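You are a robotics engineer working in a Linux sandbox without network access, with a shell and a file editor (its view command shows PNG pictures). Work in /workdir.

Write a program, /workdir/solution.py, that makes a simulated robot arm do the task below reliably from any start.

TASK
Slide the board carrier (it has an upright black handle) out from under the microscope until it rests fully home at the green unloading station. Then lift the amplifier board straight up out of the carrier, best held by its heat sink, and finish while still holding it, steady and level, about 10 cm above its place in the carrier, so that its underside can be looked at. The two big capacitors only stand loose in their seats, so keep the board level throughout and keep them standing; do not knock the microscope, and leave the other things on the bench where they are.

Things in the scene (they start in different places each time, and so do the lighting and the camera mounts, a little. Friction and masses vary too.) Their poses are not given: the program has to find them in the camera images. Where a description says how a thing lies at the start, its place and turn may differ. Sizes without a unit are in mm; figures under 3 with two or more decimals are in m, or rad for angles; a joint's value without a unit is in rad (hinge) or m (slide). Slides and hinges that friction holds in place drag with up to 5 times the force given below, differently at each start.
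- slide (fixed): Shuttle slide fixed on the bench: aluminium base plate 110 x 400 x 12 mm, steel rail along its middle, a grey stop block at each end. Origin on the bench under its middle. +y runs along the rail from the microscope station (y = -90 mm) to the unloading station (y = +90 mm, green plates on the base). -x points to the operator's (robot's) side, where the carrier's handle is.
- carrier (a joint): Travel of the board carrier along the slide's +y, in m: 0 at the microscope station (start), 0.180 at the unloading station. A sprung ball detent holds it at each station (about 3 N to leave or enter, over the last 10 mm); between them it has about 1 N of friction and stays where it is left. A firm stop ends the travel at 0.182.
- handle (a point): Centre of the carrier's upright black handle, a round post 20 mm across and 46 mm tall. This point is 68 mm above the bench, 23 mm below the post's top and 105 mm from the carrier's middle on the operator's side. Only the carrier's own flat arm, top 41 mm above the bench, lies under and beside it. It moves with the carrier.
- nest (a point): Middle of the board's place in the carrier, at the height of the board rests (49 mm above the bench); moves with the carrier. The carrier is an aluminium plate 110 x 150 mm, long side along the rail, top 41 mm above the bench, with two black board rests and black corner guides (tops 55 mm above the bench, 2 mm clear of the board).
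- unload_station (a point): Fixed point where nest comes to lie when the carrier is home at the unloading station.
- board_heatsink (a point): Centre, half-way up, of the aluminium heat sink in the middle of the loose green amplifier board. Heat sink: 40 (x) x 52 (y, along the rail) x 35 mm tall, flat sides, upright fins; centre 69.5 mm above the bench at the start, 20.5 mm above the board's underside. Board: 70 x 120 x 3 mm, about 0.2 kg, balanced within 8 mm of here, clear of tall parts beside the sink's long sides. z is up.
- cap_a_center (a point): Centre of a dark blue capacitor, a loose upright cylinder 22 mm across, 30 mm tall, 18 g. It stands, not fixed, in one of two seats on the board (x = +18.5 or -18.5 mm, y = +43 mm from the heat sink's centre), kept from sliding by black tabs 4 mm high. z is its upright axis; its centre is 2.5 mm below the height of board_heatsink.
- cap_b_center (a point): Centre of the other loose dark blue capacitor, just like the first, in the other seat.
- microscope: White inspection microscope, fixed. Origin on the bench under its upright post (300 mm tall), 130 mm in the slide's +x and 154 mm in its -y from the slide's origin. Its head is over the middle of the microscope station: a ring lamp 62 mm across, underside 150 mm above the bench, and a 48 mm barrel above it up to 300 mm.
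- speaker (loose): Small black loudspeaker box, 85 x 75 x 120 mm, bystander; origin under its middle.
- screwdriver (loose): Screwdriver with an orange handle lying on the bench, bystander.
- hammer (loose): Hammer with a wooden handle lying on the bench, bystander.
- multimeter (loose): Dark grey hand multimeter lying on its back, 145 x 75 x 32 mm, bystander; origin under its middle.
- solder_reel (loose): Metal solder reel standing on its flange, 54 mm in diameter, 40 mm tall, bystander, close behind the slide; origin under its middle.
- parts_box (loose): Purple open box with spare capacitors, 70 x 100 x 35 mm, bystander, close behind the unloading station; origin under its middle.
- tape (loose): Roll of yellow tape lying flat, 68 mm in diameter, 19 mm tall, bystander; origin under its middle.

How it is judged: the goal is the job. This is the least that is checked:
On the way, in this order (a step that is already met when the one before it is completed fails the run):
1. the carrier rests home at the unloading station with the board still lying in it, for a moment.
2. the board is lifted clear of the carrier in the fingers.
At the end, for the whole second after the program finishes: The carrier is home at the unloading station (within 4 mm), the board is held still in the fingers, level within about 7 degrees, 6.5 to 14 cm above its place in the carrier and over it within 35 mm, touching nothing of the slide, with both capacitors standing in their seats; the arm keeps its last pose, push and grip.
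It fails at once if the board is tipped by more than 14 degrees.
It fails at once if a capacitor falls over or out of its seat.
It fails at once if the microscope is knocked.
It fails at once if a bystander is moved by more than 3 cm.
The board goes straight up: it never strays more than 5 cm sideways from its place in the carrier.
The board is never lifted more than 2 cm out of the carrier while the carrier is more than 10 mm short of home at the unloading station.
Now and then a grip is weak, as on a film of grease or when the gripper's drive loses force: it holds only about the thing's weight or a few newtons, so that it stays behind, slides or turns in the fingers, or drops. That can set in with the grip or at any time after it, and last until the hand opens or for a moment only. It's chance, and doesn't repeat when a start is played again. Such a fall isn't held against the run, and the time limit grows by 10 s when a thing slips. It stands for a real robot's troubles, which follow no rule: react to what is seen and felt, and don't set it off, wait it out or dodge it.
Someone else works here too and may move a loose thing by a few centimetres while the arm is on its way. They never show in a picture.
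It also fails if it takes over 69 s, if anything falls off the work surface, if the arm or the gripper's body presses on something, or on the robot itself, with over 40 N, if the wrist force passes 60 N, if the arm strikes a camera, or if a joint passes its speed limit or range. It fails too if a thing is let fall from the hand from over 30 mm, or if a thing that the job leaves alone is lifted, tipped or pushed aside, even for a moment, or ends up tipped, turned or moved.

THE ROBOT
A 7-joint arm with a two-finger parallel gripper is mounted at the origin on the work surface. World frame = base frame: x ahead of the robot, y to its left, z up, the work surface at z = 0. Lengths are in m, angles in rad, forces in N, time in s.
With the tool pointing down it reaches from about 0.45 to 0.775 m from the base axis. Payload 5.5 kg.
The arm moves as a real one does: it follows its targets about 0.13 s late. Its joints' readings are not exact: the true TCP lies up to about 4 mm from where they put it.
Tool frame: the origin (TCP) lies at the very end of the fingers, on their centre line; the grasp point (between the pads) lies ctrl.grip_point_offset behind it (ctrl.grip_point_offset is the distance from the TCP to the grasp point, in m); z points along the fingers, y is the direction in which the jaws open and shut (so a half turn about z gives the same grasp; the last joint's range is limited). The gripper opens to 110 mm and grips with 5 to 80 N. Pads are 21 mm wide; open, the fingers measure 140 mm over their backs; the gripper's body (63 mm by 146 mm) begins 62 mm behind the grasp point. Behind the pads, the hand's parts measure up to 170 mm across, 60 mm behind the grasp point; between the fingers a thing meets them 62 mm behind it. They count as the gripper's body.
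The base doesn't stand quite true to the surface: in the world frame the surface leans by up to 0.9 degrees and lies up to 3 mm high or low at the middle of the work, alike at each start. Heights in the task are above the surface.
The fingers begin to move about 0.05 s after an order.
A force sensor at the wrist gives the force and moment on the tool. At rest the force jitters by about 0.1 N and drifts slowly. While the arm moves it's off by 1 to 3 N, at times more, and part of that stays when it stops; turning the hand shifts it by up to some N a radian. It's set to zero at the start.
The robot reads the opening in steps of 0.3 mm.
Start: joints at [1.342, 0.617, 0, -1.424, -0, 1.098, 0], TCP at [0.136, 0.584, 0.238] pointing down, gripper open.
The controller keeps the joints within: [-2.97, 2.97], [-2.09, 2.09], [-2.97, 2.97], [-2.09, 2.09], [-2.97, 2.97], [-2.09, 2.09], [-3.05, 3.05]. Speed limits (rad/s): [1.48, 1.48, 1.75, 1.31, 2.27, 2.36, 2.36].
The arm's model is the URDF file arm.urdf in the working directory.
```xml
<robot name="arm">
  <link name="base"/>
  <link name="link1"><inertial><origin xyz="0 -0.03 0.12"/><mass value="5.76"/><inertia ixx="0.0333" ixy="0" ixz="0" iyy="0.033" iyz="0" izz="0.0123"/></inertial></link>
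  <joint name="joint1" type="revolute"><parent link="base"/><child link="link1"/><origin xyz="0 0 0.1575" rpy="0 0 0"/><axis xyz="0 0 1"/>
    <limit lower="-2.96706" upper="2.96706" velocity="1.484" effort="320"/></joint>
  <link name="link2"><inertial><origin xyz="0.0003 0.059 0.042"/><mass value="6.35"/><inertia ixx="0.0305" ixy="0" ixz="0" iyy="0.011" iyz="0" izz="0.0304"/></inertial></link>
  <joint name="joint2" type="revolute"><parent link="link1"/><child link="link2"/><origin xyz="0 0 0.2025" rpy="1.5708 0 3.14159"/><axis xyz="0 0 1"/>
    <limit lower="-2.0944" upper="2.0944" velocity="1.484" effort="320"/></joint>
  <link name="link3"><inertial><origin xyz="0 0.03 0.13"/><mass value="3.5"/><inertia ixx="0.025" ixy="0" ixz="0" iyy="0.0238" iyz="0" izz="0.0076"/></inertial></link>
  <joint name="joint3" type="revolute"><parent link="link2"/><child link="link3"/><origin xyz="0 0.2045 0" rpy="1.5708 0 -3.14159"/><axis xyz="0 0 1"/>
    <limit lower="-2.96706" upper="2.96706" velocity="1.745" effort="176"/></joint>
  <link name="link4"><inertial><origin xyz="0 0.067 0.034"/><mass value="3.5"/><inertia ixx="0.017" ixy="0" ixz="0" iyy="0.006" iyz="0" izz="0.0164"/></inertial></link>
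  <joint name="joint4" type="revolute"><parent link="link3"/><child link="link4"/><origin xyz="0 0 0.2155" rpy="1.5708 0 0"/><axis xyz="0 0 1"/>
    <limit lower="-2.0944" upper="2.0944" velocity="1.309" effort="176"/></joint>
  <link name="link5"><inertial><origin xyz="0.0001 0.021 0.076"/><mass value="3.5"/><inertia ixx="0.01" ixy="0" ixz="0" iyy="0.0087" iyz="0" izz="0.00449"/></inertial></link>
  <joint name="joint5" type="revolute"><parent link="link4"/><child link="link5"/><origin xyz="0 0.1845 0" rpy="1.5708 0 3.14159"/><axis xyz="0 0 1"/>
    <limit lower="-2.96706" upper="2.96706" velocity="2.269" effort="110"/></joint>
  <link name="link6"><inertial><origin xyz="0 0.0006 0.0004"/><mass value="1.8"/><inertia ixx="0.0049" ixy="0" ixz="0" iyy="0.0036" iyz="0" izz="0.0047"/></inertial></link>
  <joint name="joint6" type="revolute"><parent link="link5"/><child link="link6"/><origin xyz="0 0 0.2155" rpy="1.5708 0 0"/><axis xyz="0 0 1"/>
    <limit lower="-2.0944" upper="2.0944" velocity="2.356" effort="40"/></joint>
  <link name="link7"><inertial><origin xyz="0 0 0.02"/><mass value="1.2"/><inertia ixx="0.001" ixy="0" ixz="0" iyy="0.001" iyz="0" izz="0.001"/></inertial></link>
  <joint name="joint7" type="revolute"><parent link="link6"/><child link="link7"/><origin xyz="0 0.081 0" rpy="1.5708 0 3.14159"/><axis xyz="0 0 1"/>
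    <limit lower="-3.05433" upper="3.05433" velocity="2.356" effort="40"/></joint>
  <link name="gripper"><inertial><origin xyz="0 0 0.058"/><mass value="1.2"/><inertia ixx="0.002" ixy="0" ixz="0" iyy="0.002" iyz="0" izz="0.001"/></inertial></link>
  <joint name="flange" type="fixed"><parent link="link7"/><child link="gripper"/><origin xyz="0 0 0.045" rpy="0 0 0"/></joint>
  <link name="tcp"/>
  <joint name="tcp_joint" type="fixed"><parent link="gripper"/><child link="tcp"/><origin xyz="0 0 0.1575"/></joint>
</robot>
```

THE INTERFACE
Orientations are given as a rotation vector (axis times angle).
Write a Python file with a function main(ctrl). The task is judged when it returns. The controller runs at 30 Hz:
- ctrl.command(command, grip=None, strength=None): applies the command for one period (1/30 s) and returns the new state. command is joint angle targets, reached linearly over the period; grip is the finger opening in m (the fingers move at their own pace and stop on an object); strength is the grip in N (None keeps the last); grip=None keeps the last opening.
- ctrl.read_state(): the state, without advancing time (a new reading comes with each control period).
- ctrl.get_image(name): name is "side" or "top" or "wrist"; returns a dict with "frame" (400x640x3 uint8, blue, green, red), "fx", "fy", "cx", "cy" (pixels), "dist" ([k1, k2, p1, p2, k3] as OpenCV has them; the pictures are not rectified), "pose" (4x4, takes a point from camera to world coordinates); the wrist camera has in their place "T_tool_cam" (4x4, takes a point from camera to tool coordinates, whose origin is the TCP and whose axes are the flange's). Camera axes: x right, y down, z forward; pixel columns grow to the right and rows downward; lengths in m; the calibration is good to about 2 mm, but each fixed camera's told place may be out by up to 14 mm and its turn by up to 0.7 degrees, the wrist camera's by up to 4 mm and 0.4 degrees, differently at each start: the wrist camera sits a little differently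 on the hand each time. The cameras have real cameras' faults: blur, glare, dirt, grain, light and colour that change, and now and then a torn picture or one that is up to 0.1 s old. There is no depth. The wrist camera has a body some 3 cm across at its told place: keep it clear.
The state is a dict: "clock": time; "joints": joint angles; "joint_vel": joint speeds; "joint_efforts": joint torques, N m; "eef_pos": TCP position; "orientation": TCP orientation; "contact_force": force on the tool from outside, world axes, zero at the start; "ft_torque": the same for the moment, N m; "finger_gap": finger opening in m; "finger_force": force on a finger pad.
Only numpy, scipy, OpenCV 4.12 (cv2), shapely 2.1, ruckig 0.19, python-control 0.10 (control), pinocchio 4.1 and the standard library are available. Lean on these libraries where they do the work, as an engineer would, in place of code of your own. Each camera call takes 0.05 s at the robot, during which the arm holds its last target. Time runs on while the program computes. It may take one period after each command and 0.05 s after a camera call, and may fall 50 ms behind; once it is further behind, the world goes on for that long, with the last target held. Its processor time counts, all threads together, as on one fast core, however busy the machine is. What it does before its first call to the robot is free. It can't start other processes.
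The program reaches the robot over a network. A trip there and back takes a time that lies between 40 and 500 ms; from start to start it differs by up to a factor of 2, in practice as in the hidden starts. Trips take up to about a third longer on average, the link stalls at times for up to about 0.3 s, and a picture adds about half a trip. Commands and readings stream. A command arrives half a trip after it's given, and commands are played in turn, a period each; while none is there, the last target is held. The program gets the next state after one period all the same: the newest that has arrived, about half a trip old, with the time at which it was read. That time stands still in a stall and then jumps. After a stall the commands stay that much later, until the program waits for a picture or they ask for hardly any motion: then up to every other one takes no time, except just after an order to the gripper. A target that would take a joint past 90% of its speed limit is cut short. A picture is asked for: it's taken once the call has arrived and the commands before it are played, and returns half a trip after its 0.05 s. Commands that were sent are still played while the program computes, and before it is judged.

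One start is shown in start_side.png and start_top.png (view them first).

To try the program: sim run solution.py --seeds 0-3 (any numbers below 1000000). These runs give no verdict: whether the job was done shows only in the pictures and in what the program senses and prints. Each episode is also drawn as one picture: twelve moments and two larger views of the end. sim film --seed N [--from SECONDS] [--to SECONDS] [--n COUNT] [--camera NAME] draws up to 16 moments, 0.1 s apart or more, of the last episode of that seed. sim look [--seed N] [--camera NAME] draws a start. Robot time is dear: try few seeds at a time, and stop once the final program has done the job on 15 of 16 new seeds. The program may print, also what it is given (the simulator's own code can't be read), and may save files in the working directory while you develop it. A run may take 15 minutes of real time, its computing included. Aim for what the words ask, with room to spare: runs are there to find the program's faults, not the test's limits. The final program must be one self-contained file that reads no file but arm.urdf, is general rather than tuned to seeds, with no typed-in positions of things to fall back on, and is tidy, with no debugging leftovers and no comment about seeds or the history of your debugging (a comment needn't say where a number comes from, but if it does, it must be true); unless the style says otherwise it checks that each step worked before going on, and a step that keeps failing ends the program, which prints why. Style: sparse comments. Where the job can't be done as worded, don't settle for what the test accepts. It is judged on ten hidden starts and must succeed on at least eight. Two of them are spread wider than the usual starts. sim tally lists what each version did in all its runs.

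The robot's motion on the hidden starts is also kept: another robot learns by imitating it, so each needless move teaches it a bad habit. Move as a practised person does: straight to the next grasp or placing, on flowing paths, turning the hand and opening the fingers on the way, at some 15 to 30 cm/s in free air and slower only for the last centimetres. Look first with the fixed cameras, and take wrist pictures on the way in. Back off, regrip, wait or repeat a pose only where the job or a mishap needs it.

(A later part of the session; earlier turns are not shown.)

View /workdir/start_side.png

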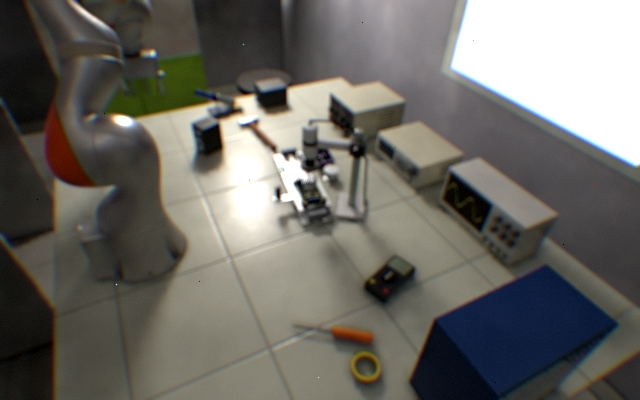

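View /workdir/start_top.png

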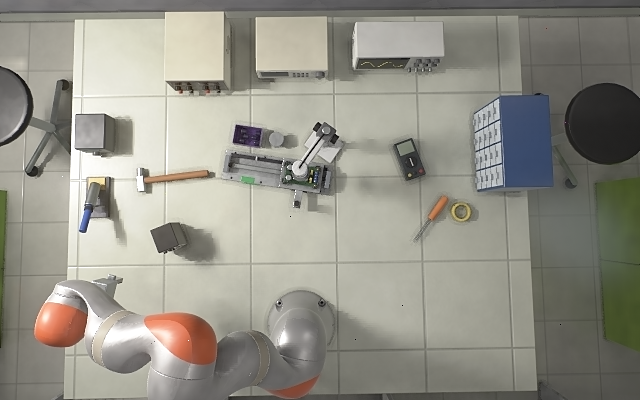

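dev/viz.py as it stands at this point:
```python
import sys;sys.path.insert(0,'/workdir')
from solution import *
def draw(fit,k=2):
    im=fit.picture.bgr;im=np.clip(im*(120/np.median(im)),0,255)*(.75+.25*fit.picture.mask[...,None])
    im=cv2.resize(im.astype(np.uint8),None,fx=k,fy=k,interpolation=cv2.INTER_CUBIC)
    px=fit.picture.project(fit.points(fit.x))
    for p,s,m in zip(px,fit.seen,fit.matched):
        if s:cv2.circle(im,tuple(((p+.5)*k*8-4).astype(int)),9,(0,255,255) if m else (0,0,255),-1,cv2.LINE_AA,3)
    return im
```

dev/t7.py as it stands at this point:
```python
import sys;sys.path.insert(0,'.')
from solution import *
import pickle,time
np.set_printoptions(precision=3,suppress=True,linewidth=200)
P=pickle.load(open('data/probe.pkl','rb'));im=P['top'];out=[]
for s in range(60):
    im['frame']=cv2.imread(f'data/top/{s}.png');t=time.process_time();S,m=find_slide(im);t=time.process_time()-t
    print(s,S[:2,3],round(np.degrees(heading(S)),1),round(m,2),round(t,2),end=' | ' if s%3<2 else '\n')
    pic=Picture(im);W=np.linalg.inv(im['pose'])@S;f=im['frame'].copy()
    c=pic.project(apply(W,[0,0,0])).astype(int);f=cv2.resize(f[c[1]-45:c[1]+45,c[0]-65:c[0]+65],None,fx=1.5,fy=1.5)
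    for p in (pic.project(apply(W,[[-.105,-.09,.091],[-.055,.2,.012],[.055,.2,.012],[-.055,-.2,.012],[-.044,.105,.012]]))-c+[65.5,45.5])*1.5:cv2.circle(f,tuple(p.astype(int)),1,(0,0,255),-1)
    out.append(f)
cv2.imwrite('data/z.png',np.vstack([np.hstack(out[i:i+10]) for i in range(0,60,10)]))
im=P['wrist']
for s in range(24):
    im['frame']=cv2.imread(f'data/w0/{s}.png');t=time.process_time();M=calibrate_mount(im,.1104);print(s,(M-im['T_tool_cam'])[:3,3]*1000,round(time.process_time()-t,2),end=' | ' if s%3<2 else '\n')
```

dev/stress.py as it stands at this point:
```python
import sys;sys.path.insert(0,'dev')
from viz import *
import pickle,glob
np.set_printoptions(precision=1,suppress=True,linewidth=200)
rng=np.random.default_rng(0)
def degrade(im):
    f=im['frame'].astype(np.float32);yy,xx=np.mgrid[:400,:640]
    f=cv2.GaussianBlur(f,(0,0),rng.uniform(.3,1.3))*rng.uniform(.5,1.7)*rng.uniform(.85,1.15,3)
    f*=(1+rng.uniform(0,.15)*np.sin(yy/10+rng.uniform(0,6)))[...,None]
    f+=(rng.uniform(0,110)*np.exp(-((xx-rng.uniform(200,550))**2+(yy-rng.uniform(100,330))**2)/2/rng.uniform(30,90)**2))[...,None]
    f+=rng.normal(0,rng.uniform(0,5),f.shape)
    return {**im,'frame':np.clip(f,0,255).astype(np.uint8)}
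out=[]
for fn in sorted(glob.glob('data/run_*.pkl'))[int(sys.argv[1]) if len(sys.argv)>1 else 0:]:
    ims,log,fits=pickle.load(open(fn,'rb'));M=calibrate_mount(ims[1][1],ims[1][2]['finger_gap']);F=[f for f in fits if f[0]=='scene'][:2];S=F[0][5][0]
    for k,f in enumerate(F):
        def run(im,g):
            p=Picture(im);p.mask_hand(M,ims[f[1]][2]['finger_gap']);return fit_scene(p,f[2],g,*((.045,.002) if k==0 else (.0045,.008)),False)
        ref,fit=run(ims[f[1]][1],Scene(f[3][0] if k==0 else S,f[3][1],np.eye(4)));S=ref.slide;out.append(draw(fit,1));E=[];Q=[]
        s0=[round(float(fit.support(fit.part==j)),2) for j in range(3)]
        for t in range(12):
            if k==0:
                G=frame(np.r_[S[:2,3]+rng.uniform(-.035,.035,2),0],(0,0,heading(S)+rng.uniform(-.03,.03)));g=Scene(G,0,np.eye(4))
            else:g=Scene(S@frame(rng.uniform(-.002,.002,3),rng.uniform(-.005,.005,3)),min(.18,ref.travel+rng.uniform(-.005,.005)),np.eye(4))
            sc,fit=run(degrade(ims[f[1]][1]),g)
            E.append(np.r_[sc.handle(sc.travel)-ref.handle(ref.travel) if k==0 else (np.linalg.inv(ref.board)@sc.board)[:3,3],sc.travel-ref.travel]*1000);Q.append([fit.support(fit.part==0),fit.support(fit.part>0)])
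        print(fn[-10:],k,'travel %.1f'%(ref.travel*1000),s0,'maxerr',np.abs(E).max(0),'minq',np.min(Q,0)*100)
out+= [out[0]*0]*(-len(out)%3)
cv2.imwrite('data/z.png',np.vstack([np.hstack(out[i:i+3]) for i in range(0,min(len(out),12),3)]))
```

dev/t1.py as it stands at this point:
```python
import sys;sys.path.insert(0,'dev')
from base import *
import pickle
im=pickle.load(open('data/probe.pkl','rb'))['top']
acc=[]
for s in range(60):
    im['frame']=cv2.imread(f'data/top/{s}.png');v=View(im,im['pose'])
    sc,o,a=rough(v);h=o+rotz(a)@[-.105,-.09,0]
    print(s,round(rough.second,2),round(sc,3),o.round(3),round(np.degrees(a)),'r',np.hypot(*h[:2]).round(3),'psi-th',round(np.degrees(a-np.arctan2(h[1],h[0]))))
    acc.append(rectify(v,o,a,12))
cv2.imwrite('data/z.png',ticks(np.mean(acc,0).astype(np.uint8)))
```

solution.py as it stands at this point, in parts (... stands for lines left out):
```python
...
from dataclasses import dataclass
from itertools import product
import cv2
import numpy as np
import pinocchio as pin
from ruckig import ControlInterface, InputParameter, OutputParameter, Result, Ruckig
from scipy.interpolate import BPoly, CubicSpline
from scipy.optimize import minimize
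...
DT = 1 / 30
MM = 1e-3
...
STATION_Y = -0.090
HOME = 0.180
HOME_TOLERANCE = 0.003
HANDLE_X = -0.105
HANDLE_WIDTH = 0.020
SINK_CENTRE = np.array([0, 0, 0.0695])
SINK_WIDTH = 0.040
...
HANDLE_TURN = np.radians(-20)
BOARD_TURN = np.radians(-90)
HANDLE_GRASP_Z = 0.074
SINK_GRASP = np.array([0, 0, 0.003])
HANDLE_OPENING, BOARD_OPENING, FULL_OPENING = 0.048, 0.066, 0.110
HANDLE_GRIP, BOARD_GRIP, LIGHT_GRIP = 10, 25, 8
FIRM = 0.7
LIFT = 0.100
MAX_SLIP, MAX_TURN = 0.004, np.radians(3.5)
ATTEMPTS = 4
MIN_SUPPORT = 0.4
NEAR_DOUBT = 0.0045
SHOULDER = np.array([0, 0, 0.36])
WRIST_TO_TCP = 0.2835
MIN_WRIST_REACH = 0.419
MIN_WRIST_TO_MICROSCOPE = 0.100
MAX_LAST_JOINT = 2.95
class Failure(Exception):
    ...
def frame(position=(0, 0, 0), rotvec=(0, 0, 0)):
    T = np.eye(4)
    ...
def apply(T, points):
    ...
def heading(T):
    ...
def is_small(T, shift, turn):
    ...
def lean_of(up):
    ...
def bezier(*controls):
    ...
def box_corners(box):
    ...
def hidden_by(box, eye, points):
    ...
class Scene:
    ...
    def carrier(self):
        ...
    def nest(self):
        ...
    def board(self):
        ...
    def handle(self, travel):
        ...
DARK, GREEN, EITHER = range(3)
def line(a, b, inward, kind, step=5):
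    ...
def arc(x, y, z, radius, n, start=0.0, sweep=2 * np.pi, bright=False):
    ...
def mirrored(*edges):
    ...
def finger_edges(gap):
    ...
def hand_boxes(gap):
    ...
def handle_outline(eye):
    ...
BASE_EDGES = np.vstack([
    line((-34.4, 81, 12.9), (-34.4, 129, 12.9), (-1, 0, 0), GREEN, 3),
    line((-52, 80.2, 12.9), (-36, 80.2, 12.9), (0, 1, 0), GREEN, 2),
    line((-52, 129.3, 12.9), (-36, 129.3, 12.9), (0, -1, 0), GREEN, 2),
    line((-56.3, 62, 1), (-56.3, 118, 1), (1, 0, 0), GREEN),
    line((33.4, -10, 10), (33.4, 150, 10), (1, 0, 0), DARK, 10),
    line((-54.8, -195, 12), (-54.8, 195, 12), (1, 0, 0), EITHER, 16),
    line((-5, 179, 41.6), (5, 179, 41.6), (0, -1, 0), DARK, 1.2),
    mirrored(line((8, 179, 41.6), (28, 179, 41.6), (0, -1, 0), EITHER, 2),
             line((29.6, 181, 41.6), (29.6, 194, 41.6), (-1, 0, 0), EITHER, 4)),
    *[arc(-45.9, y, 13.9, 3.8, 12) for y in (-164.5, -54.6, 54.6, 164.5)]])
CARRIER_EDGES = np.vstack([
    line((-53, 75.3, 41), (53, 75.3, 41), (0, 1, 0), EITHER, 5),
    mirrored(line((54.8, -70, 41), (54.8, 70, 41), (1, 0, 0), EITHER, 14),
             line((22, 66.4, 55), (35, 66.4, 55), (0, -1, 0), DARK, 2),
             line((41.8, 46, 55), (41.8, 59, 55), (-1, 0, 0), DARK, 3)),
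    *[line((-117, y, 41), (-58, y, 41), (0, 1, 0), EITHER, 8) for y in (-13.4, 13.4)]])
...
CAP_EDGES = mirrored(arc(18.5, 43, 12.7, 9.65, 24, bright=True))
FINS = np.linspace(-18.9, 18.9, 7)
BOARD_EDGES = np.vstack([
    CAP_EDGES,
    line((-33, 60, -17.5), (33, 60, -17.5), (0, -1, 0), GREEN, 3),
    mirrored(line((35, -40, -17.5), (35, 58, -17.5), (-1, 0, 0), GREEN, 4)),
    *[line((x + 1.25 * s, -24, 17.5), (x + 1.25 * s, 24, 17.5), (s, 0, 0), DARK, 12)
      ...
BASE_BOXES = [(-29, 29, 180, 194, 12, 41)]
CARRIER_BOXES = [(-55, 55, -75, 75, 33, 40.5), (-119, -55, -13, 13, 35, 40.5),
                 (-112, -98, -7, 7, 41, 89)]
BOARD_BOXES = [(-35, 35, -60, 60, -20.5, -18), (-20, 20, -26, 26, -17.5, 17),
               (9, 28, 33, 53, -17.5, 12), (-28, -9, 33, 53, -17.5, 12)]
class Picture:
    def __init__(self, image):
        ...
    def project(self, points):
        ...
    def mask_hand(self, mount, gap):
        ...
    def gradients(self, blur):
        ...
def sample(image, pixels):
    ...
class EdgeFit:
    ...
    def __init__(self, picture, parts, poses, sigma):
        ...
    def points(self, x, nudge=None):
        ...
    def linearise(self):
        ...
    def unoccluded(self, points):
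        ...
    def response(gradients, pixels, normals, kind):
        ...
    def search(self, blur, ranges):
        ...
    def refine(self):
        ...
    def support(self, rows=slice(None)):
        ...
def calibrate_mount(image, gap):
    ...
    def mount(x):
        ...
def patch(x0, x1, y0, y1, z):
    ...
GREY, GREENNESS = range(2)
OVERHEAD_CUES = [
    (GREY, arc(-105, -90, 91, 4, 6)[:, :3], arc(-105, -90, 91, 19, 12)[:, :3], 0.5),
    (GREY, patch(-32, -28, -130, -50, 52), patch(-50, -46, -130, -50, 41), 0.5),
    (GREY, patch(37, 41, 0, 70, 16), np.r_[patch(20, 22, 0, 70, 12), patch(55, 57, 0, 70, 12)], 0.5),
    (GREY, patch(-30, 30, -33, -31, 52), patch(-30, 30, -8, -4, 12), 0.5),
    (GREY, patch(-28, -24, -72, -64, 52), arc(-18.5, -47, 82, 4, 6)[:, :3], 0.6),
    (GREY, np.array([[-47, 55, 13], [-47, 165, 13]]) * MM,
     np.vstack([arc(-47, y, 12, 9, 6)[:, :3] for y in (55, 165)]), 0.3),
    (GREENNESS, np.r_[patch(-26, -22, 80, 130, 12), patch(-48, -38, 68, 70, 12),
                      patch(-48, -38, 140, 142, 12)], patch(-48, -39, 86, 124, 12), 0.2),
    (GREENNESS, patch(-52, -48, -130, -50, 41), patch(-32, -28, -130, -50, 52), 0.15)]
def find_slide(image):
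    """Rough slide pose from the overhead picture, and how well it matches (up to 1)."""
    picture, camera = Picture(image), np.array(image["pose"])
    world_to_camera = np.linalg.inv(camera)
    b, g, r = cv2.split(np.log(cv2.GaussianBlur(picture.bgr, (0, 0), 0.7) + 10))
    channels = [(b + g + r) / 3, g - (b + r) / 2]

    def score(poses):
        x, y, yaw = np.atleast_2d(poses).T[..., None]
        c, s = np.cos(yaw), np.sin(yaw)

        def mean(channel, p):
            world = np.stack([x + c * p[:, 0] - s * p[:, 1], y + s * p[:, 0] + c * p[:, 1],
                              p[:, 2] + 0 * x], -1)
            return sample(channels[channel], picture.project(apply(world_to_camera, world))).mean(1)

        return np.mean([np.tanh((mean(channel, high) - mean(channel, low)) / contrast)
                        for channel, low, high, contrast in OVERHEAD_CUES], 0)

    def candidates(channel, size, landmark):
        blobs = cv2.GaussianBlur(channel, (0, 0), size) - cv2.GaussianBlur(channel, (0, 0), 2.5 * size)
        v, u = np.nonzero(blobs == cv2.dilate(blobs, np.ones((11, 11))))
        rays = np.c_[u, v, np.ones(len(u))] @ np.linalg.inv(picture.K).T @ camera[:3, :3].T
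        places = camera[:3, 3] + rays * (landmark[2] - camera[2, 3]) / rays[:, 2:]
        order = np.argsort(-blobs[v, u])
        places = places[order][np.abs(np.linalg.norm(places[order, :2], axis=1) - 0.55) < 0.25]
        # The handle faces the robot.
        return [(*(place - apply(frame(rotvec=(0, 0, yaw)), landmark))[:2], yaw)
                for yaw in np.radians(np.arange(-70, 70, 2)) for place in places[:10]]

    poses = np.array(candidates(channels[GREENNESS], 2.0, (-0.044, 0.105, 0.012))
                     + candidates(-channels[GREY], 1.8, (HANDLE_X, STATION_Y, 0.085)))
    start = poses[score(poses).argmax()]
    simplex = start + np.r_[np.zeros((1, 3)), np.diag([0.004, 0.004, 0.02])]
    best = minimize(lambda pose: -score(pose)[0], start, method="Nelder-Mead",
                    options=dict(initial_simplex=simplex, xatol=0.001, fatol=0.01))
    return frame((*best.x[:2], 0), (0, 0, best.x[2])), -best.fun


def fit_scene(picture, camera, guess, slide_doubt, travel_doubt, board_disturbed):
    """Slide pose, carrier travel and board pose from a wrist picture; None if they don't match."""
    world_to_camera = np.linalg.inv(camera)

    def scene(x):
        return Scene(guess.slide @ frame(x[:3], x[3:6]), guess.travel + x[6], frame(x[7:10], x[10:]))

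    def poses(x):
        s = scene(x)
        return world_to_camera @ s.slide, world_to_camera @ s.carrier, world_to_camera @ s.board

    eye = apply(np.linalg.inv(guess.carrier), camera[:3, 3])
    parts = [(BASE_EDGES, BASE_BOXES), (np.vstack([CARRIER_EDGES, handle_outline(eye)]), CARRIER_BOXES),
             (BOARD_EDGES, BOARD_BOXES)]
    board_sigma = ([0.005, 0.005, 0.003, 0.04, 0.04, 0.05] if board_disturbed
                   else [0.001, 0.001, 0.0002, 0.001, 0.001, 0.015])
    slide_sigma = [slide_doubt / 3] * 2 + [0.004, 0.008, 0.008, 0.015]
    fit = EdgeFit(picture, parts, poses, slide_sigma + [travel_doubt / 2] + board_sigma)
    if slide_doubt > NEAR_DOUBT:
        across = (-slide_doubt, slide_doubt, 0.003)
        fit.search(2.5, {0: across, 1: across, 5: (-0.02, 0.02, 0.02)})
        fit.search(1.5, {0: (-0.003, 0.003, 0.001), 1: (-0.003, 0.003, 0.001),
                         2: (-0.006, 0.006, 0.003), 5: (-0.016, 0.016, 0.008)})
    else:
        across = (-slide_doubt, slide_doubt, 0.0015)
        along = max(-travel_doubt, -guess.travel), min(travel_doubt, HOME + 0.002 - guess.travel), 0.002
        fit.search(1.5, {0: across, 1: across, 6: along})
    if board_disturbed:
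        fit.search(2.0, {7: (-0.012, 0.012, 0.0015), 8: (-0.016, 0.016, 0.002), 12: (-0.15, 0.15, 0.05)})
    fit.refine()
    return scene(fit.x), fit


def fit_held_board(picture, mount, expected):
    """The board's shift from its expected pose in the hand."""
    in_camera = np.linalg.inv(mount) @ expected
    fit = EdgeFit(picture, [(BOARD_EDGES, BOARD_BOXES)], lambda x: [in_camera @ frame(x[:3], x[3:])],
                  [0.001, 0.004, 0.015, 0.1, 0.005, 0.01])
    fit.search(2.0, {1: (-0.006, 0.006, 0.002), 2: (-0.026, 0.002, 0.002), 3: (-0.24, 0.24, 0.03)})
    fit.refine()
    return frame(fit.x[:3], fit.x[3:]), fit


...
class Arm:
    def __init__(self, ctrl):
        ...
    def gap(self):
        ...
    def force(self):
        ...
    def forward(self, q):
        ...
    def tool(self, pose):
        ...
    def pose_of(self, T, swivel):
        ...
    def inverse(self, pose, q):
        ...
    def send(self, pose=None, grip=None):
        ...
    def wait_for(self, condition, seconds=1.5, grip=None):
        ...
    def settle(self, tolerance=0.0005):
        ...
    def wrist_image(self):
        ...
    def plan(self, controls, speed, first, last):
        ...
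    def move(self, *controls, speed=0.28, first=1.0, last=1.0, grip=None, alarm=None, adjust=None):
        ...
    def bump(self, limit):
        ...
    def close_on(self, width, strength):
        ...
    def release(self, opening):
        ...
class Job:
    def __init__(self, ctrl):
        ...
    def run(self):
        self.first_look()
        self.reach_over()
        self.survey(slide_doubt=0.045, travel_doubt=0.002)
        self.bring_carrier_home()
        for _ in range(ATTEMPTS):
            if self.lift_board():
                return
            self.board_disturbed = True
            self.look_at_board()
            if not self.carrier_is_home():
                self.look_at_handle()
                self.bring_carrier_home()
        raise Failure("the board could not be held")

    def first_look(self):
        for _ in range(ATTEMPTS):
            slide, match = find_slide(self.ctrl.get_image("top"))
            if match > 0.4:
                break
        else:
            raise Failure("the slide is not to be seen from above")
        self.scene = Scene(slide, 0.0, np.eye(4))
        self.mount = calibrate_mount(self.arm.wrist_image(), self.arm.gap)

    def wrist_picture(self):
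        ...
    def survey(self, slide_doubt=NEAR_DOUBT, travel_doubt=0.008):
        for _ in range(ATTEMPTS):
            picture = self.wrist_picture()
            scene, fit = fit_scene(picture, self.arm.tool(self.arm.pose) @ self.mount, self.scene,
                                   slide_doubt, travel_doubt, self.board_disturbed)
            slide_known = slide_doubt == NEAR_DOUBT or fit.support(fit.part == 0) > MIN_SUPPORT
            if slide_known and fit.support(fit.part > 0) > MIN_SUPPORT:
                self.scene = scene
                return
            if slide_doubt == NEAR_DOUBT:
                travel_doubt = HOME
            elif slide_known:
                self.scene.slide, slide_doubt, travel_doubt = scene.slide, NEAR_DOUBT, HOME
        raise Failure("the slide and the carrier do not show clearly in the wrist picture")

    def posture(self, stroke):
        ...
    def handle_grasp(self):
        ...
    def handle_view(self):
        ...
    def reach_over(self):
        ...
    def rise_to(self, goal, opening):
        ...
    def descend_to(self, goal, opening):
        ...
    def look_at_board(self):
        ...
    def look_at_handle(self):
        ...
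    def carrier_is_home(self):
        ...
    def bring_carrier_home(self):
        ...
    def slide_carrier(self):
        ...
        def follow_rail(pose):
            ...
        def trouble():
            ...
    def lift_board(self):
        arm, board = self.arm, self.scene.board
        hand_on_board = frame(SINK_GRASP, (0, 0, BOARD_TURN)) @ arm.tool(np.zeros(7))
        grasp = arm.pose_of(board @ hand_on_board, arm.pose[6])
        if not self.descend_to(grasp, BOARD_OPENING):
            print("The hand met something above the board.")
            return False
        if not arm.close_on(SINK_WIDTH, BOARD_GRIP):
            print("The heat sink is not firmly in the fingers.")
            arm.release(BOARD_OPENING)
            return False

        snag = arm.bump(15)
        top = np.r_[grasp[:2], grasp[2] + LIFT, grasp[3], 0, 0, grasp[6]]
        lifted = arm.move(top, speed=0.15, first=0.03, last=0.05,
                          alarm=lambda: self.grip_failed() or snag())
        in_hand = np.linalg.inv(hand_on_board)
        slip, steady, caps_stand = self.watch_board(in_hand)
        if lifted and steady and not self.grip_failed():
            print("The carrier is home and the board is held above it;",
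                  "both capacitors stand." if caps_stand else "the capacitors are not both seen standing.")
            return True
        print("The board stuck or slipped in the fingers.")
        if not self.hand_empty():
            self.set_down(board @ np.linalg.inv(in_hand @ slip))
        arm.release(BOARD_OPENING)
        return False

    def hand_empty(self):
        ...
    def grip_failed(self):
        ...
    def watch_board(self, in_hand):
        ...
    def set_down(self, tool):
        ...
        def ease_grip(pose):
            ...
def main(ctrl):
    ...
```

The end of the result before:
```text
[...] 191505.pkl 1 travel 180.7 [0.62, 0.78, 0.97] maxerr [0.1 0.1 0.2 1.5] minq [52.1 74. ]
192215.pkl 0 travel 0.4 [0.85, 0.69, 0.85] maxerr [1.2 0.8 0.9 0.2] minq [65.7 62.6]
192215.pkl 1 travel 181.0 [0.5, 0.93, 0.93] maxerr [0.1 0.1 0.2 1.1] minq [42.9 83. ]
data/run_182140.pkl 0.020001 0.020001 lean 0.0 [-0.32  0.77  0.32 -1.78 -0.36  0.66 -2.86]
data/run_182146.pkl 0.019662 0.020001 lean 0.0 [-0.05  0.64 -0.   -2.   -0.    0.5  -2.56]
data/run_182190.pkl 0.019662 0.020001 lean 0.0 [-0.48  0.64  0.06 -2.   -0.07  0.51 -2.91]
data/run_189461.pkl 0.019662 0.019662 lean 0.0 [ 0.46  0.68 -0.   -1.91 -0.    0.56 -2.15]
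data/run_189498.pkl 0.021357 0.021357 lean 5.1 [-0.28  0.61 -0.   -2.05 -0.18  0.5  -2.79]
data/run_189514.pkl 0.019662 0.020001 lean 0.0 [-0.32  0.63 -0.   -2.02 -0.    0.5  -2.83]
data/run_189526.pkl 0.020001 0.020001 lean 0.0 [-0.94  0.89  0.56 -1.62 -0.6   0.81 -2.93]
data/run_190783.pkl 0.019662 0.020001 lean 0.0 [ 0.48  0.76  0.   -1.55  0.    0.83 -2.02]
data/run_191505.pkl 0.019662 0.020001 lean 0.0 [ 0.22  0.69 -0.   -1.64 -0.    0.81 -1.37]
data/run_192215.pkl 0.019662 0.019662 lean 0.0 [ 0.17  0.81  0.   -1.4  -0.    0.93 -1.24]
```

```bash
cd /workdir; cat > dev/t9.py <<'E'
import sys;sys.path.insert(0,'dev')
from viz import *
import pickle,glob
exec(open('dev/stress.py').read().split('out=[]')[0])
np.set_printoptions(precision=2)
W=[];G=[]
for fn in sorted(glob.glob('data/run_*.pkl')):
    ims,log,fits=pickle.load(open(fn,'rb'));M=calibrate_mount(ims[1][1],ims[1][2]['finger_gap']);f=fits[0];S=f[5][0]
    for t in range(16):
        im=ims[f[1]][1];wrong=t<8
        a=rng.uniform(0,6.28) if t>3 else (t%2-.5)*np.pi;r=rng.uniform(.07,.1) if wrong else rng.uniform(0,.035)
        p=Picture(im if wrong else degrade(degrade(im)));p.mask_hand(M,.11)
        sc,fit=fit_scene(p,f[2],Scene(S@frame((r*np.cos(a),r*np.sin(a),-.004)),0,np.eye(4)),.045,.002,False)
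        e=np.linalg.norm(sc.handle(sc.travel)-Scene(*f[5]).handle(0))
        (W if e>.006 else G).append([fit.support(),fit.support(fit.part==0),fit.support(fit.part>0),fit.matched.sum()])
print('wrong',len(W),np.percentile(W,[50,90,100],axis=0));print('right',len(G),np.percentile(G,[0,5,20,50],axis=0))
im=pickle.load(open('data/probe.pkl','rb'))['top'];A=[];B=[]
for s in range(0,60,2):
    fr=cv2.imread(f'data/top/{s}.png');im['frame']=fr;S,m=find_slide(im);c=Picture(im).project(apply(np.linalg.inv(im['pose'])@S,box_corners((-130,60,-210,210,0,50))))
    g=fr.copy();cv2.fillConvexPoly(g,cv2.convexHull(c.astype(np.int32)),np.median(fr[220:260,330:400].reshape(-1,3),0).tolist());im['frame']=g;A.append(find_slide(im)[1])
    im['frame']=(cv2.GaussianBlur(fr,(0,0),.7)*.35+120+rng.normal(0,2,fr.shape)).clip(0,255).astype(np.uint8);S2,m=find_slide(im);B.append((m,np.linalg.norm(S2[:3,3]-S[:3,3])))
print('top absent',np.percentile(A,[50,90,100]),'hazy',np.percentile(B,[0,50,100],axis=0))
E
OMP_NUM_THREADS=1 python3 dev/t9.py
```

```text
wrong 79 [[ 0.15  0.15  0.15 39.  ]
 [ 0.25  0.32  0.26 67.  ]
 [ 0.4   0.78  0.34 78.  ]]
right 81 [[  0.31   0.13   0.29  96.  ]
 [  0.4    0.32   0.45 128.  ]
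 [  0.59   0.6    0.53 166.  ]
 [  0.66   0.71   0.64 193.  ]]
top absent [0.31 0.38 0.41] hazy [[0.2  0.  ]
 [0.25 0.  ]
 [0.34 0.84]]
```

```bash
cd /workdir; python3 - <<'E'
s=open('solution.py').read()
def rep(a,b):
    global s
    assert a in s,a
    s=s.replace(a,b)
rep('''    b, g, r = cv2.split(np.log(cv2.GaussianBlur(picture.bgr, (0, 0), 0.7) + 10))
''','''    haze = np.percentile(picture.bgr[40:-40:2, 40:-40:2], 0.3)
    b, g, r = cv2.split(np.log(np.maximum(cv2.GaussianBlur(picture.bgr, (0, 0), 0.7) - haze, 0) + 20))
''')
rep('''        for _ in range(ATTEMPTS):
            slide, match = find_slide(self.ctrl.get_image("top"))
            if match > 0.4:
                break
        else:
            raise''','''        finds = []
        while len(finds) < ATTEMPTS and not any(match > 0.5 for _, match in finds):
            finds.append(find_slide(self.ctrl.get_image("top")))
        slide, match = max(finds, key=lambda find: find[1])
        if match < 0.3:
            raise''')
a=s.index("            slide_known =");b=s.index('        raise Failure("the slide and the carrier')
s=s[:a]+'''            if fit.support(fit.part > 0) > MIN_SUPPORT:
                self.scene = scene
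                return
            if slide_doubt == NEAR_DOUBT:
                travel_doubt = HOME
'''+s[b:]
rep('"""Slide pose, carrier travel and board pose from a wrist picture; None if they don\'t match."""','"""Slide pose, carrier travel and board pose from a wrist picture, and the fit behind them."""')
rep('''"""The board's shift from its expected pose in the hand."""''','''"""The board's shift from its expected pose in the hand, and the fit behind it."""''')
rep('''"both capacitors stand." if caps_stand else "the capacitors are not both seen standing.")''','''"both capacitors stand." if caps_stand else "but a capacitor is not seen in its seat.")''')
open('solution.py','w').write(s)
E
OMP_NUM_THREADS=1 python3 dev/t9.py | tail -3;OMP_NUM_THREADS=1 python3 dev/t7.py | head -20; sed -n '/^class Arm/,$p' solution.py
```

```text
top absent [0.36 0.42 0.53] hazy [[0.55 0.  ]
 [0.74 0.  ]
 [0.82 0.  ]]
0 [ 0.557 -0.014] -17.0 0.73 0.24 | 1 [0.6  0.03] 16.0 0.86 0.18 | 2 [ 0.526 -0.136] -16.0 0.88 0.22
3 [0.553 0.004] 0.1 0.89 0.21 | 4 [0.645 0.054] -16.1 0.85 0.19 | 5 [0.608 0.165] -8.0 0.9 0.19
6 [0.547 0.035] -6.0 0.91 0.17 | 7 [ 0.609 -0.012] -11.8 0.92 0.2 | 8 [0.594 0.046] 7.5 0.91 0.18
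9 [0.567 0.006] 10.3 0.92 0.22 | 10 [ 0.57  -0.121] -14.6 0.93 0.18 | 11 [ 0.536 -0.121] -16.4 0.95 0.24
12 [0.584 0.133] -12.4 0.92 0.16 | 13 [0.611 0.004] -8.7 0.9 0.16 | 14 [ 0.586 -0.131] 10.0 0.92 0.14
15 [0.619 0.124] -17.7 0.9 0.14 | 16 [0.559 0.004] -5.3 0.92 0.16 | 17 [ 0.562 -0.131] -6.4 0.94 0.16
18 [ 0.589 -0.043] -16.6 0.91 0.15 | 19 [0.601 0.088] -16.2 0.91 0.15 | 20 [ 0.56  -0.114] -0.7 0.94 0.15
21 [0.577 0.133] -14.1 0.89 0.13 | 22 [0.603 0.004] 4.9 0.97 0.13 | 23 [ 0.631 -0.026] -15.7 0.91 0.12
24 [ 0.549 -0.087] -2.1 0.93 0.13 | 25 [ 0.557 -0.18 ] -4.1 0.92 0.15 | 26 [0.634 0.03 ] 5.2 0.91 0.17
27 [ 0.556 -0.165] -8.3 0.92 0.12 | 28 [0.633 0.168] -18.2 0.81 0.15 | 29 [ 0.579 -0.034] -8.0 0.94 0.13
30 [0.521 0.087] 3.8 0.92 0.14 | 31 [ 0.569 -0.054] -3.1 0.9 0.16 | 32 [0.609 0.119] -5.8 0.85 0.14
33 [ 0.578 -0.095] -10.8 0.93 0.16 | 34 [0.544 0.137] 2.8 0.94 0.15 | 35 [ 0.513 -0.015] 15.2 0.93 0.15
36 [0.584 0.042] -5.1 0.88 0.15 | 37 [0.524 0.058] 7.5 0.94 0.15 | 38 [ 0.526 -0.138] 2.6 0.91 0.14
39 [ 0.517 -0.079] -7.0 0.59 0.15 | 40 [ 0.561 -0.003] -15.6 0.93 0.15 | 41 [0.63  0.027] 10.0 0.91 0.13
42 [0.599 0.036] 4.1 0.88 0.14 | 43 [ 0.574 -0.201] 9.8 0.94 0.17 | 44 [ 0.564 -0.099] 16.8 0.94 0.19
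45 [0.595 0.074] 9.6 0.96 0.13 | 46 [ 0.65  -0.099] 3.7 0.92 0.16 | 47 [0.562 0.1  ] -13.4 0.88 0.13
48 [ 0.543 -0.033] 4.3 0.91 0.17 | 49 [ 0.536 -0.053] 4.4 0.93 0.2 | 50 [0.609 0.14 ] 15.1 0.9 0.24
51 [ 0.535 -0.153] -11.6 0.93 0.15 | 52 [0.577 0.022] -17.6 0.94 0.2 | 53 [0.548 0.087] 10.9 0.89 0.16
54 [ 0.529 -0.089] 2.2 0.95 0.14 | 55 [ 0.602 -0.013] -10.9 0.91 0.15 | 56 [ 0.628 -0.091] 8.0 0.94 0.14
57 [0.58  0.002] -5.8 0.94 0.15 | 58 [0.522 0.155] -11.7 0.86 0.12 | 59 [0.603 0.148] 6.9 0.91 0.16
class Arm:
    def __init__(self, ctrl):
        self.ctrl = ctrl
        self.model = pin.buildModelFromUrdf("arm.urdf")
        self.data = self.model.createData()
        self.tcp = self.model.getFrameId("tcp")
        self.grip_offset = ctrl.grip_point_offset
        self.strength = BOARD_GRIP
        self.state = ctrl.read_state()
        self.q = np.array(self.state["joints"])
        self.pose = self.pose_of(self.forward(self.q), self.q[2])

    @property
    def gap(self):
        return self.state["finger_gap"]

    @property
    def force(self):
        return np.array(self.state["contact_force"])

    def forward(self, q):
        pin.framesForwardKinematics(self.model, self.data, q)
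        return self.data.oMf[self.tcp].homogeneous

    def tool(self, pose):
        return (frame(pose[:3], (*pose[4:6], 0)) @ frame(rotvec=(0, 0, pose[3]))
                @ frame((0, 0, -self.grip_offset), (np.pi, 0, 0)))

    def pose_of(self, T, swivel):
        lean = lean_of(-T[:3, 2])
        yaw = heading(frame(rotvec=(*-lean, 0)) @ T)
        # The last joint's range covers yaws from about -pi to 0 and a little beyond both.
        yaw = (yaw + 1.5 * np.pi) % (2 * np.pi) - 1.5 * np.pi
        return np.r_[apply(T, (0, 0, -self.grip_offset)), yaw, lean, swivel]

    def inverse(self, pose, q):
        goal, q, free = self.tool(pose), q.copy(), [0, 1, 3, 4, 5, 6]
        q[2] = pose[6]
        for _ in range(40):
            T = self.forward(q)
            error = np.r_[goal[:3, 3] - T[:3, 3], pin.log3(goal[:3, :3] @ T[:3, :3].T)]
            if np.abs(error).max() < 1e-6:
                return q
            J = pin.computeFrameJacobian(self.model, self.data, q, self.tcp, pin.LOCAL_WORLD_ALIGNED)
            step = np.linalg.solve(J[:, free], error)
            q[free] += step * min(1, 0.3 / np.abs(step).max())
        raise Failure(f"the place {pose[:3].round(3)} is out of reach")

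    def send(self, pose=None, grip=None):
        if pose is not None:
            self.pose, self.q = pose, self.inverse(pose, self.q)
        self.state = self.ctrl.command(self.q, grip, self.strength)

    def wait_for(self, condition, seconds=1.5, grip=None):
        for _ in range(round(seconds / DT)):
            self.send(grip=grip)
            if condition():
                return True
        return False

    def settle(self, tolerance=0.0005):
        goal = self.tool(self.pose)[:3, 3]
        if np.linalg.norm(self.state["eef_pos"] - goal) > tolerance:
            self.wait_for(lambda: np.linalg.norm(self.state["eef_pos"] - goal) < tolerance, 1.0)

    def wrist_image(self):
        image = self.ctrl.get_image("wrist")
        self.state = self.ctrl.read_state()
        return image

    def plan(self, controls, speed, first, last):
        """Bezier curve from the present pose, as a function of the time it takes at full pace."""
        poses = bezier(self.pose, *controls)
        joints = [self.q]
        for pose in poses[1:]:
            joints.append(self.inverse(pose, joints[-1]))
        if (np.abs(joints) > self.model.upperPositionLimit - 0.006).any():
            raise Failure(f"the way to {poses[-1, :3].round(3)} passes a joint's limit")
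        steps = np.linalg.norm(np.diff(poses[:, :3], axis=0), axis=1)
        done = np.cumsum(steps) - steps / 2
        pace = np.minimum(speed, np.minimum(first + 5 * done, last + 5 * (steps.sum() - done)))
        turning = (np.abs(np.diff(joints, axis=0)) / (0.65 * self.model.velocityLimit)).max(1)
        times = np.r_[0, np.cumsum(((steps / pace) ** 4 + turning ** 4) ** 0.25 + 1e-5)]
        return CubicSpline(times, poses), times[-1]

    def move(self, *controls, speed=0.28, first=1.0, last=1.0, grip=None, alarm=None, adjust=None):
        """Follows the curve; brakes on it and returns False once `alarm` holds."""
        curve, length = self.plan(controls, speed, first, last)
        timer, given, out = Ruckig(1, DT), InputParameter(1), OutputParameter(1)
        given.target_position = [length]
        given.max_velocity, given.max_acceleration, given.max_jerk = [1.0], [3.5], [25.0]
        calm, result = True, Result.Working
        while result == Result.Working:
            result = timer.update(given, out)
            out.pass_to_input(given)
            pose = curve(min(out.new_position[0], length))
            self.send(adjust(pose) if adjust else pose, grip)
            if calm and alarm and alarm():
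                calm = False
                given.control_interface = ControlInterface.Velocity
                given.max_acceleration, given.max_jerk = [7.0], [100.0]
        return calm

    def bump(self, limit):
        rest = self.force
        return lambda: np.linalg.norm(self.force - rest) > limit

    def close_on(self, width, strength):
        """Closes, gently over the last millimetres; True if a thing of that width is held firmly."""
        self.strength = strength
        for _ in range(2):
            for spare in (*np.linspace(self.gap - width, 0.006, 4)[1:], 0.004, 0.002, 0, -0.002, -0.004):
                self.send(grip=width + spare)
            firm = self.wait_for(lambda: self.state["finger_force"] > FIRM * strength, 0.8, grip=0.0)
            right_width = -0.003 < self.gap - width < 0.009
            if firm or not right_width:
                return firm and right_width
            print("The grip is weak; gripping again.")
            self.release(width + 0.024)
        return False

    def release(self, opening):
        opening = min(max(opening, self.gap + 0.01), FULL_OPENING)
        self.wait_for(lambda: self.gap > opening - 0.007, grip=opening)


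# ---------------------------------------------------------------- the job

class Job:
    def __init__(self, ctrl):
        self.ctrl = ctrl
        self.arm = Arm(ctrl)
        self.scene = self.mount = None
        self.board_disturbed = False

    def run(self):
        self.first_look()
        self.reach_over()
        self.survey(slide_doubt=0.045, travel_doubt=0.002)
        self.bring_carrier_home()
        for _ in range(ATTEMPTS):
            if self.lift_board():
                return
            self.board_disturbed = True
            self.look_at_board()
            if not self.carrier_is_home():
                self.look_at_handle()
                self.bring_carrier_home()
        raise Failure("the board could not be held")

    def first_look(self):
        finds = []
        while len(finds) < ATTEMPTS and not any(match > 0.5 for _, match in finds):
            finds.append(find_slide(self.ctrl.get_image("top")))
        slide, match = max(finds, key=lambda find: find[1])
        if match < 0.3:
            raise Failure("the slide is not to be seen from above")
        self.scene = Scene(slide, 0.0, np.eye(4))
        self.mount = calibrate_mount(self.arm.wrist_image(), self.arm.gap)

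    def wrist_picture(self):
        self.arm.settle()
        for _ in range(ATTEMPTS):
            image = self.arm.wrist_image()
            if self.mount is None:
                self.mount = calibrate_mount(image, self.arm.gap)
            if self.mount is not None:
                picture = Picture(image)
                picture.mask_hand(self.mount, self.arm.gap)
                return picture
        raise Failure("the wrist camera does not show the fingers")

    def survey(self, slide_doubt=NEAR_DOUBT, travel_doubt=0.008):
        for _ in range(ATTEMPTS):
            picture = self.wrist_picture()
            scene, fit = fit_scene(picture, self.arm.tool(self.arm.pose) @ self.mount, self.scene,
                                   slide_doubt, travel_doubt, self.board_disturbed)
            if fit.support(fit.part > 0) > MIN_SUPPORT:
                self.scene = scene
                return
            if slide_doubt == NEAR_DOUBT:
                travel_doubt = HOME
        raise Failure("the slide and the carrier do not show clearly in the wrist picture")

    def posture(self, stroke):
        """Hand pose at the first of these points, with the least lean and swing that serve them all."""
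        slide = self.scene.slide
        leans = np.array(list(product(np.arange(-35, 36) * 0.01, repeat=2)))
        ups = np.c_[leans, np.sqrt(1 - (leans ** 2).sum(1))]
        wrists = stroke + ups[:, None] * (WRIST_TO_TCP - self.arm.grip_offset)
        reach = np.linalg.norm(wrists - SHOULDER, axis=2)
        room = np.linalg.norm((wrists - apply(slide, (0, STATION_Y, 0)))[..., :2], axis=2)
        ups = ups[((reach > MIN_WRIST_REACH) & (room > MIN_WRIST_TO_MICROSCOPE)).all(1)]
        if not len(ups):
            raise Failure("the handle is too close to the robot")
        lean = lean_of(ups[ups[:, 2].argmax()])
        q = np.array([0, 0.7, 0, -1.8, 0, 0.6, -2.5])
        # Swinging the elbow out and turning the hand less both spare the last joint.
        for swing in np.arange(0, 1.1, 0.02):
            pose = np.r_[stroke[0], heading(slide) + HANDLE_TURN - 0.35 * swing, lean, swing]
            q = self.arm.inverse(pose, q)
            if q[6] > -MAX_LAST_JOINT:
                break
        return pose

    def handle_grasp(self):
        return self.posture(np.array([self.scene.handle(t) for t in np.linspace(self.scene.travel, HOME, 10)]))

    def handle_view(self):
        return self.posture(apply(self.scene.carrier, [(HANDLE_X, 0.035, HANDLE_GRASP_Z + 0.100)]))

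    def reach_over(self):
        """Goes to where the handle is seen, high over the bench, as straight as the arm's reach allows."""
        start, end = self.arm.pose, self.handle_view()
        bend = 0.35 * start + 0.65 * end
        bend[:3] = *(start[:2] + end[:2]) / 2, start[2]
        nearest = min(0.45, np.hypot(*end[:2]) - 0.002)
        while np.hypot(*bezier(start, bend, end)[:, :2].T).min() < nearest:
            bend[:2] *= 1.02
        if not self.arm.move(bend, end, speed=0.30, grip=FULL_OPENING, alarm=self.arm.bump(25)):
            raise Failure("the hand met something on its way to the slide")

    def rise_to(self, goal, opening):
        start = self.arm.pose
        above = np.r_[start[:2], max(start[2], goal[2] + 0.02), start[3:]]
        between = (above + goal) / 2
        self.arm.move(above, between, goal, grip=opening)

    def descend_to(self, goal, opening):
        above = np.r_[goal[:2], self.arm.pose[2], goal[3:]]
        middle = np.r_[goal[:2], (above[2] + goal[2]) / 2, goal[3:]]
        return self.arm.move((self.arm.pose + 3 * above) / 4, middle, goal, speed=0.2, last=0.04,
                             grip=opening, alarm=self.arm.bump(10))

    def look_at_board(self):
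        view = np.r_[apply(self.scene.nest, (0, 0, 0.062)), heading(self.scene.slide) + BOARD_TURN,
                     0, 0, self.arm.pose[6]]
        self.rise_to(view, BOARD_OPENING)
        self.survey()

    def look_at_handle(self):
        self.rise_to(self.handle_view(), FULL_OPENING)
        self.survey(travel_doubt=HOME)

    def carrier_is_home(self):
        return self.scene.travel > HOME - HOME_TOLERANCE

    def bring_carrier_home(self):
        """Starts over the handle and ends over the board."""
        for _ in range(ATTEMPTS):
            if self.carrier_is_home() or self.slide_carrier():
                self.look_at_board()
                if self.carrier_is_home():
                    return
                print(f"The carrier is {(HOME - self.scene.travel) / MM:.0f} mm short of home.")
            self.look_at_handle()
        raise Failure("the carrier does not get home")

    def slide_carrier(self):
        arm, scene, grasp = self.arm, self.scene, self.handle_grasp()
        if not self.descend_to(grasp, HANDLE_OPENING):
            print("The hand met something above the handle.")
            return False
        rest = arm.force
        if not arm.close_on(HANDLE_WIDTH, HANDLE_GRIP):
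            print("The handle is not firmly in the fingers.")
            arm.release(HANDLE_OPENING)
            return False

        held_gap, give = arm.gap, np.zeros(3)
        rail = scene.slide[:3, 1]
        across = np.eye(3) - np.outer(rail, rail)
        origin = arm.tool(grasp)[:3, 3]

        def follow_rail(pose):
            # Position and force are read at the same moment, so the link's delay does no harm.
            wanted = across @ (arm.state["eef_pos"] - origin + (arm.force - rest) / 50e3)
            give[:] = np.clip(give + 0.4 * (wanted - give), -0.008, 0.008)
            return np.r_[pose[:3] + give, pose[3:]]

        def trouble():
            in_jaws = HANDLE_WIDTH - 0.003 < arm.gap < held_gap + 0.003
            return not in_jaws or np.linalg.norm(arm.force - rest) > 32

        end = np.r_[scene.handle(HOME + 0.0005), grasp[3:]]
        done = arm.move(end, speed=0.17, first=0.04, last=0.02, alarm=trouble, adjust=follow_rail)
        arm.settle(0.001)
        done = done and not trouble()
        lag = max(arm.gap - held_gap, 0) / 2
        scene.travel = np.clip(scene.travel + (arm.pose[:3] - grasp[:3]) @ rail - lag, 0, HOME)
        if not done:
            print("The handle slipped or the carrier stuck.")
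        arm.release(HANDLE_OPENING)
        return done

    def lift_board(self):
        arm, board = self.arm, self.scene.board
        hand_on_board = frame(SINK_GRASP, (0, 0, BOARD_TURN)) @ arm.tool(np.zeros(7))
        grasp = arm.pose_of(board @ hand_on_board, arm.pose[6])
        if not self.descend_to(grasp, BOARD_OPENING):
            print("The hand met something above the board.")
            return False
        if not arm.close_on(SINK_WIDTH, BOARD_GRIP):
            print("The heat sink is not firmly in the fingers.")
            arm.release(BOARD_OPENING)
            return False

        snag = arm.bump(15)
        top = np.r_[grasp[:2], grasp[2] + LIFT, grasp[3], 0, 0, grasp[6]]
        lifted = arm.move(top, speed=0.15, first=0.03, last=0.05,
                          alarm=lambda: self.grip_failed() or snag())
        in_hand = np.linalg.inv(hand_on_board)
        slip, steady, caps_stand = self.watch_board(in_hand)
        if lifted and steady and not self.grip_failed():
            print("The carrier is home and the board is held above it;",
                  "both capacitors stand." if caps_stand else "but a capacitor is not seen in its seat.")
            return True
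        print("The board stuck or slipped in the fingers.")
        if not self.hand_empty():
            self.set_down(board @ np.linalg.inv(in_hand @ slip))
        arm.release(BOARD_OPENING)
        return False

    def hand_empty(self):
        return self.arm.gap < SINK_WIDTH - 0.004

    def grip_failed(self):
        return self.hand_empty() or self.arm.state["finger_force"] < FIRM * BOARD_GRIP

    def watch_board(self, in_hand):
        """The board's shift in the hand, whether it sits steady, and whether its capacitors stand."""
        slips, caps_stand = [], False
        for _ in range(ATTEMPTS):
            if self.hand_empty():
                break
            slip, fit = fit_held_board(self.wrist_picture(), self.mount, in_hand)
            if fit.support() < MIN_SUPPORT:
                continue
            slips.append(slip)
            caps_stand = all(fit.support(cap) > MIN_SUPPORT for cap in np.split(np.arange(len(CAP_EDGES)), 2))
            slipped = [not is_small(s, MAX_SLIP, MAX_TURN) for s in slips[-2:]]
            if self.grip_failed() or slipped == [True, True]:
                return slip, False, caps_stand
            if slipped == [False, False] and is_small(np.linalg.inv(slips[-2]) @ slip, 0.001, 0.02):
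                return slip, True, caps_stand
        if not self.hand_empty():
            print("The pictures of the held board are unclear.")
        slip = slips[-1] if slips else np.eye(4)
        return slip, is_small(slip, MAX_SLIP, MAX_TURN), caps_stand

    def set_down(self, tool):
        arm = self.arm
        goal = arm.pose_of(frame((0, 0, 0.001)) @ tool, arm.pose[6])
        above = np.r_[goal[:2], max((arm.pose[2] + goal[2]) / 2, goal[2]), goal[3:]]
        touch = arm.bump(6)

        def ease_grip(pose):
            if pose[2] < goal[2] + 0.008:
                arm.strength = LIGHT_GRIP
            return pose

        arm.move(above, goal, speed=0.15, last=0.015, adjust=ease_grip,
                 alarm=lambda: touch() or self.hand_empty())
        arm.settle(0.001)


def main(ctrl):
    try:
        Job(ctrl).run()
    except Failure as reason:
        print(f"Stopped: {reason}.")
```

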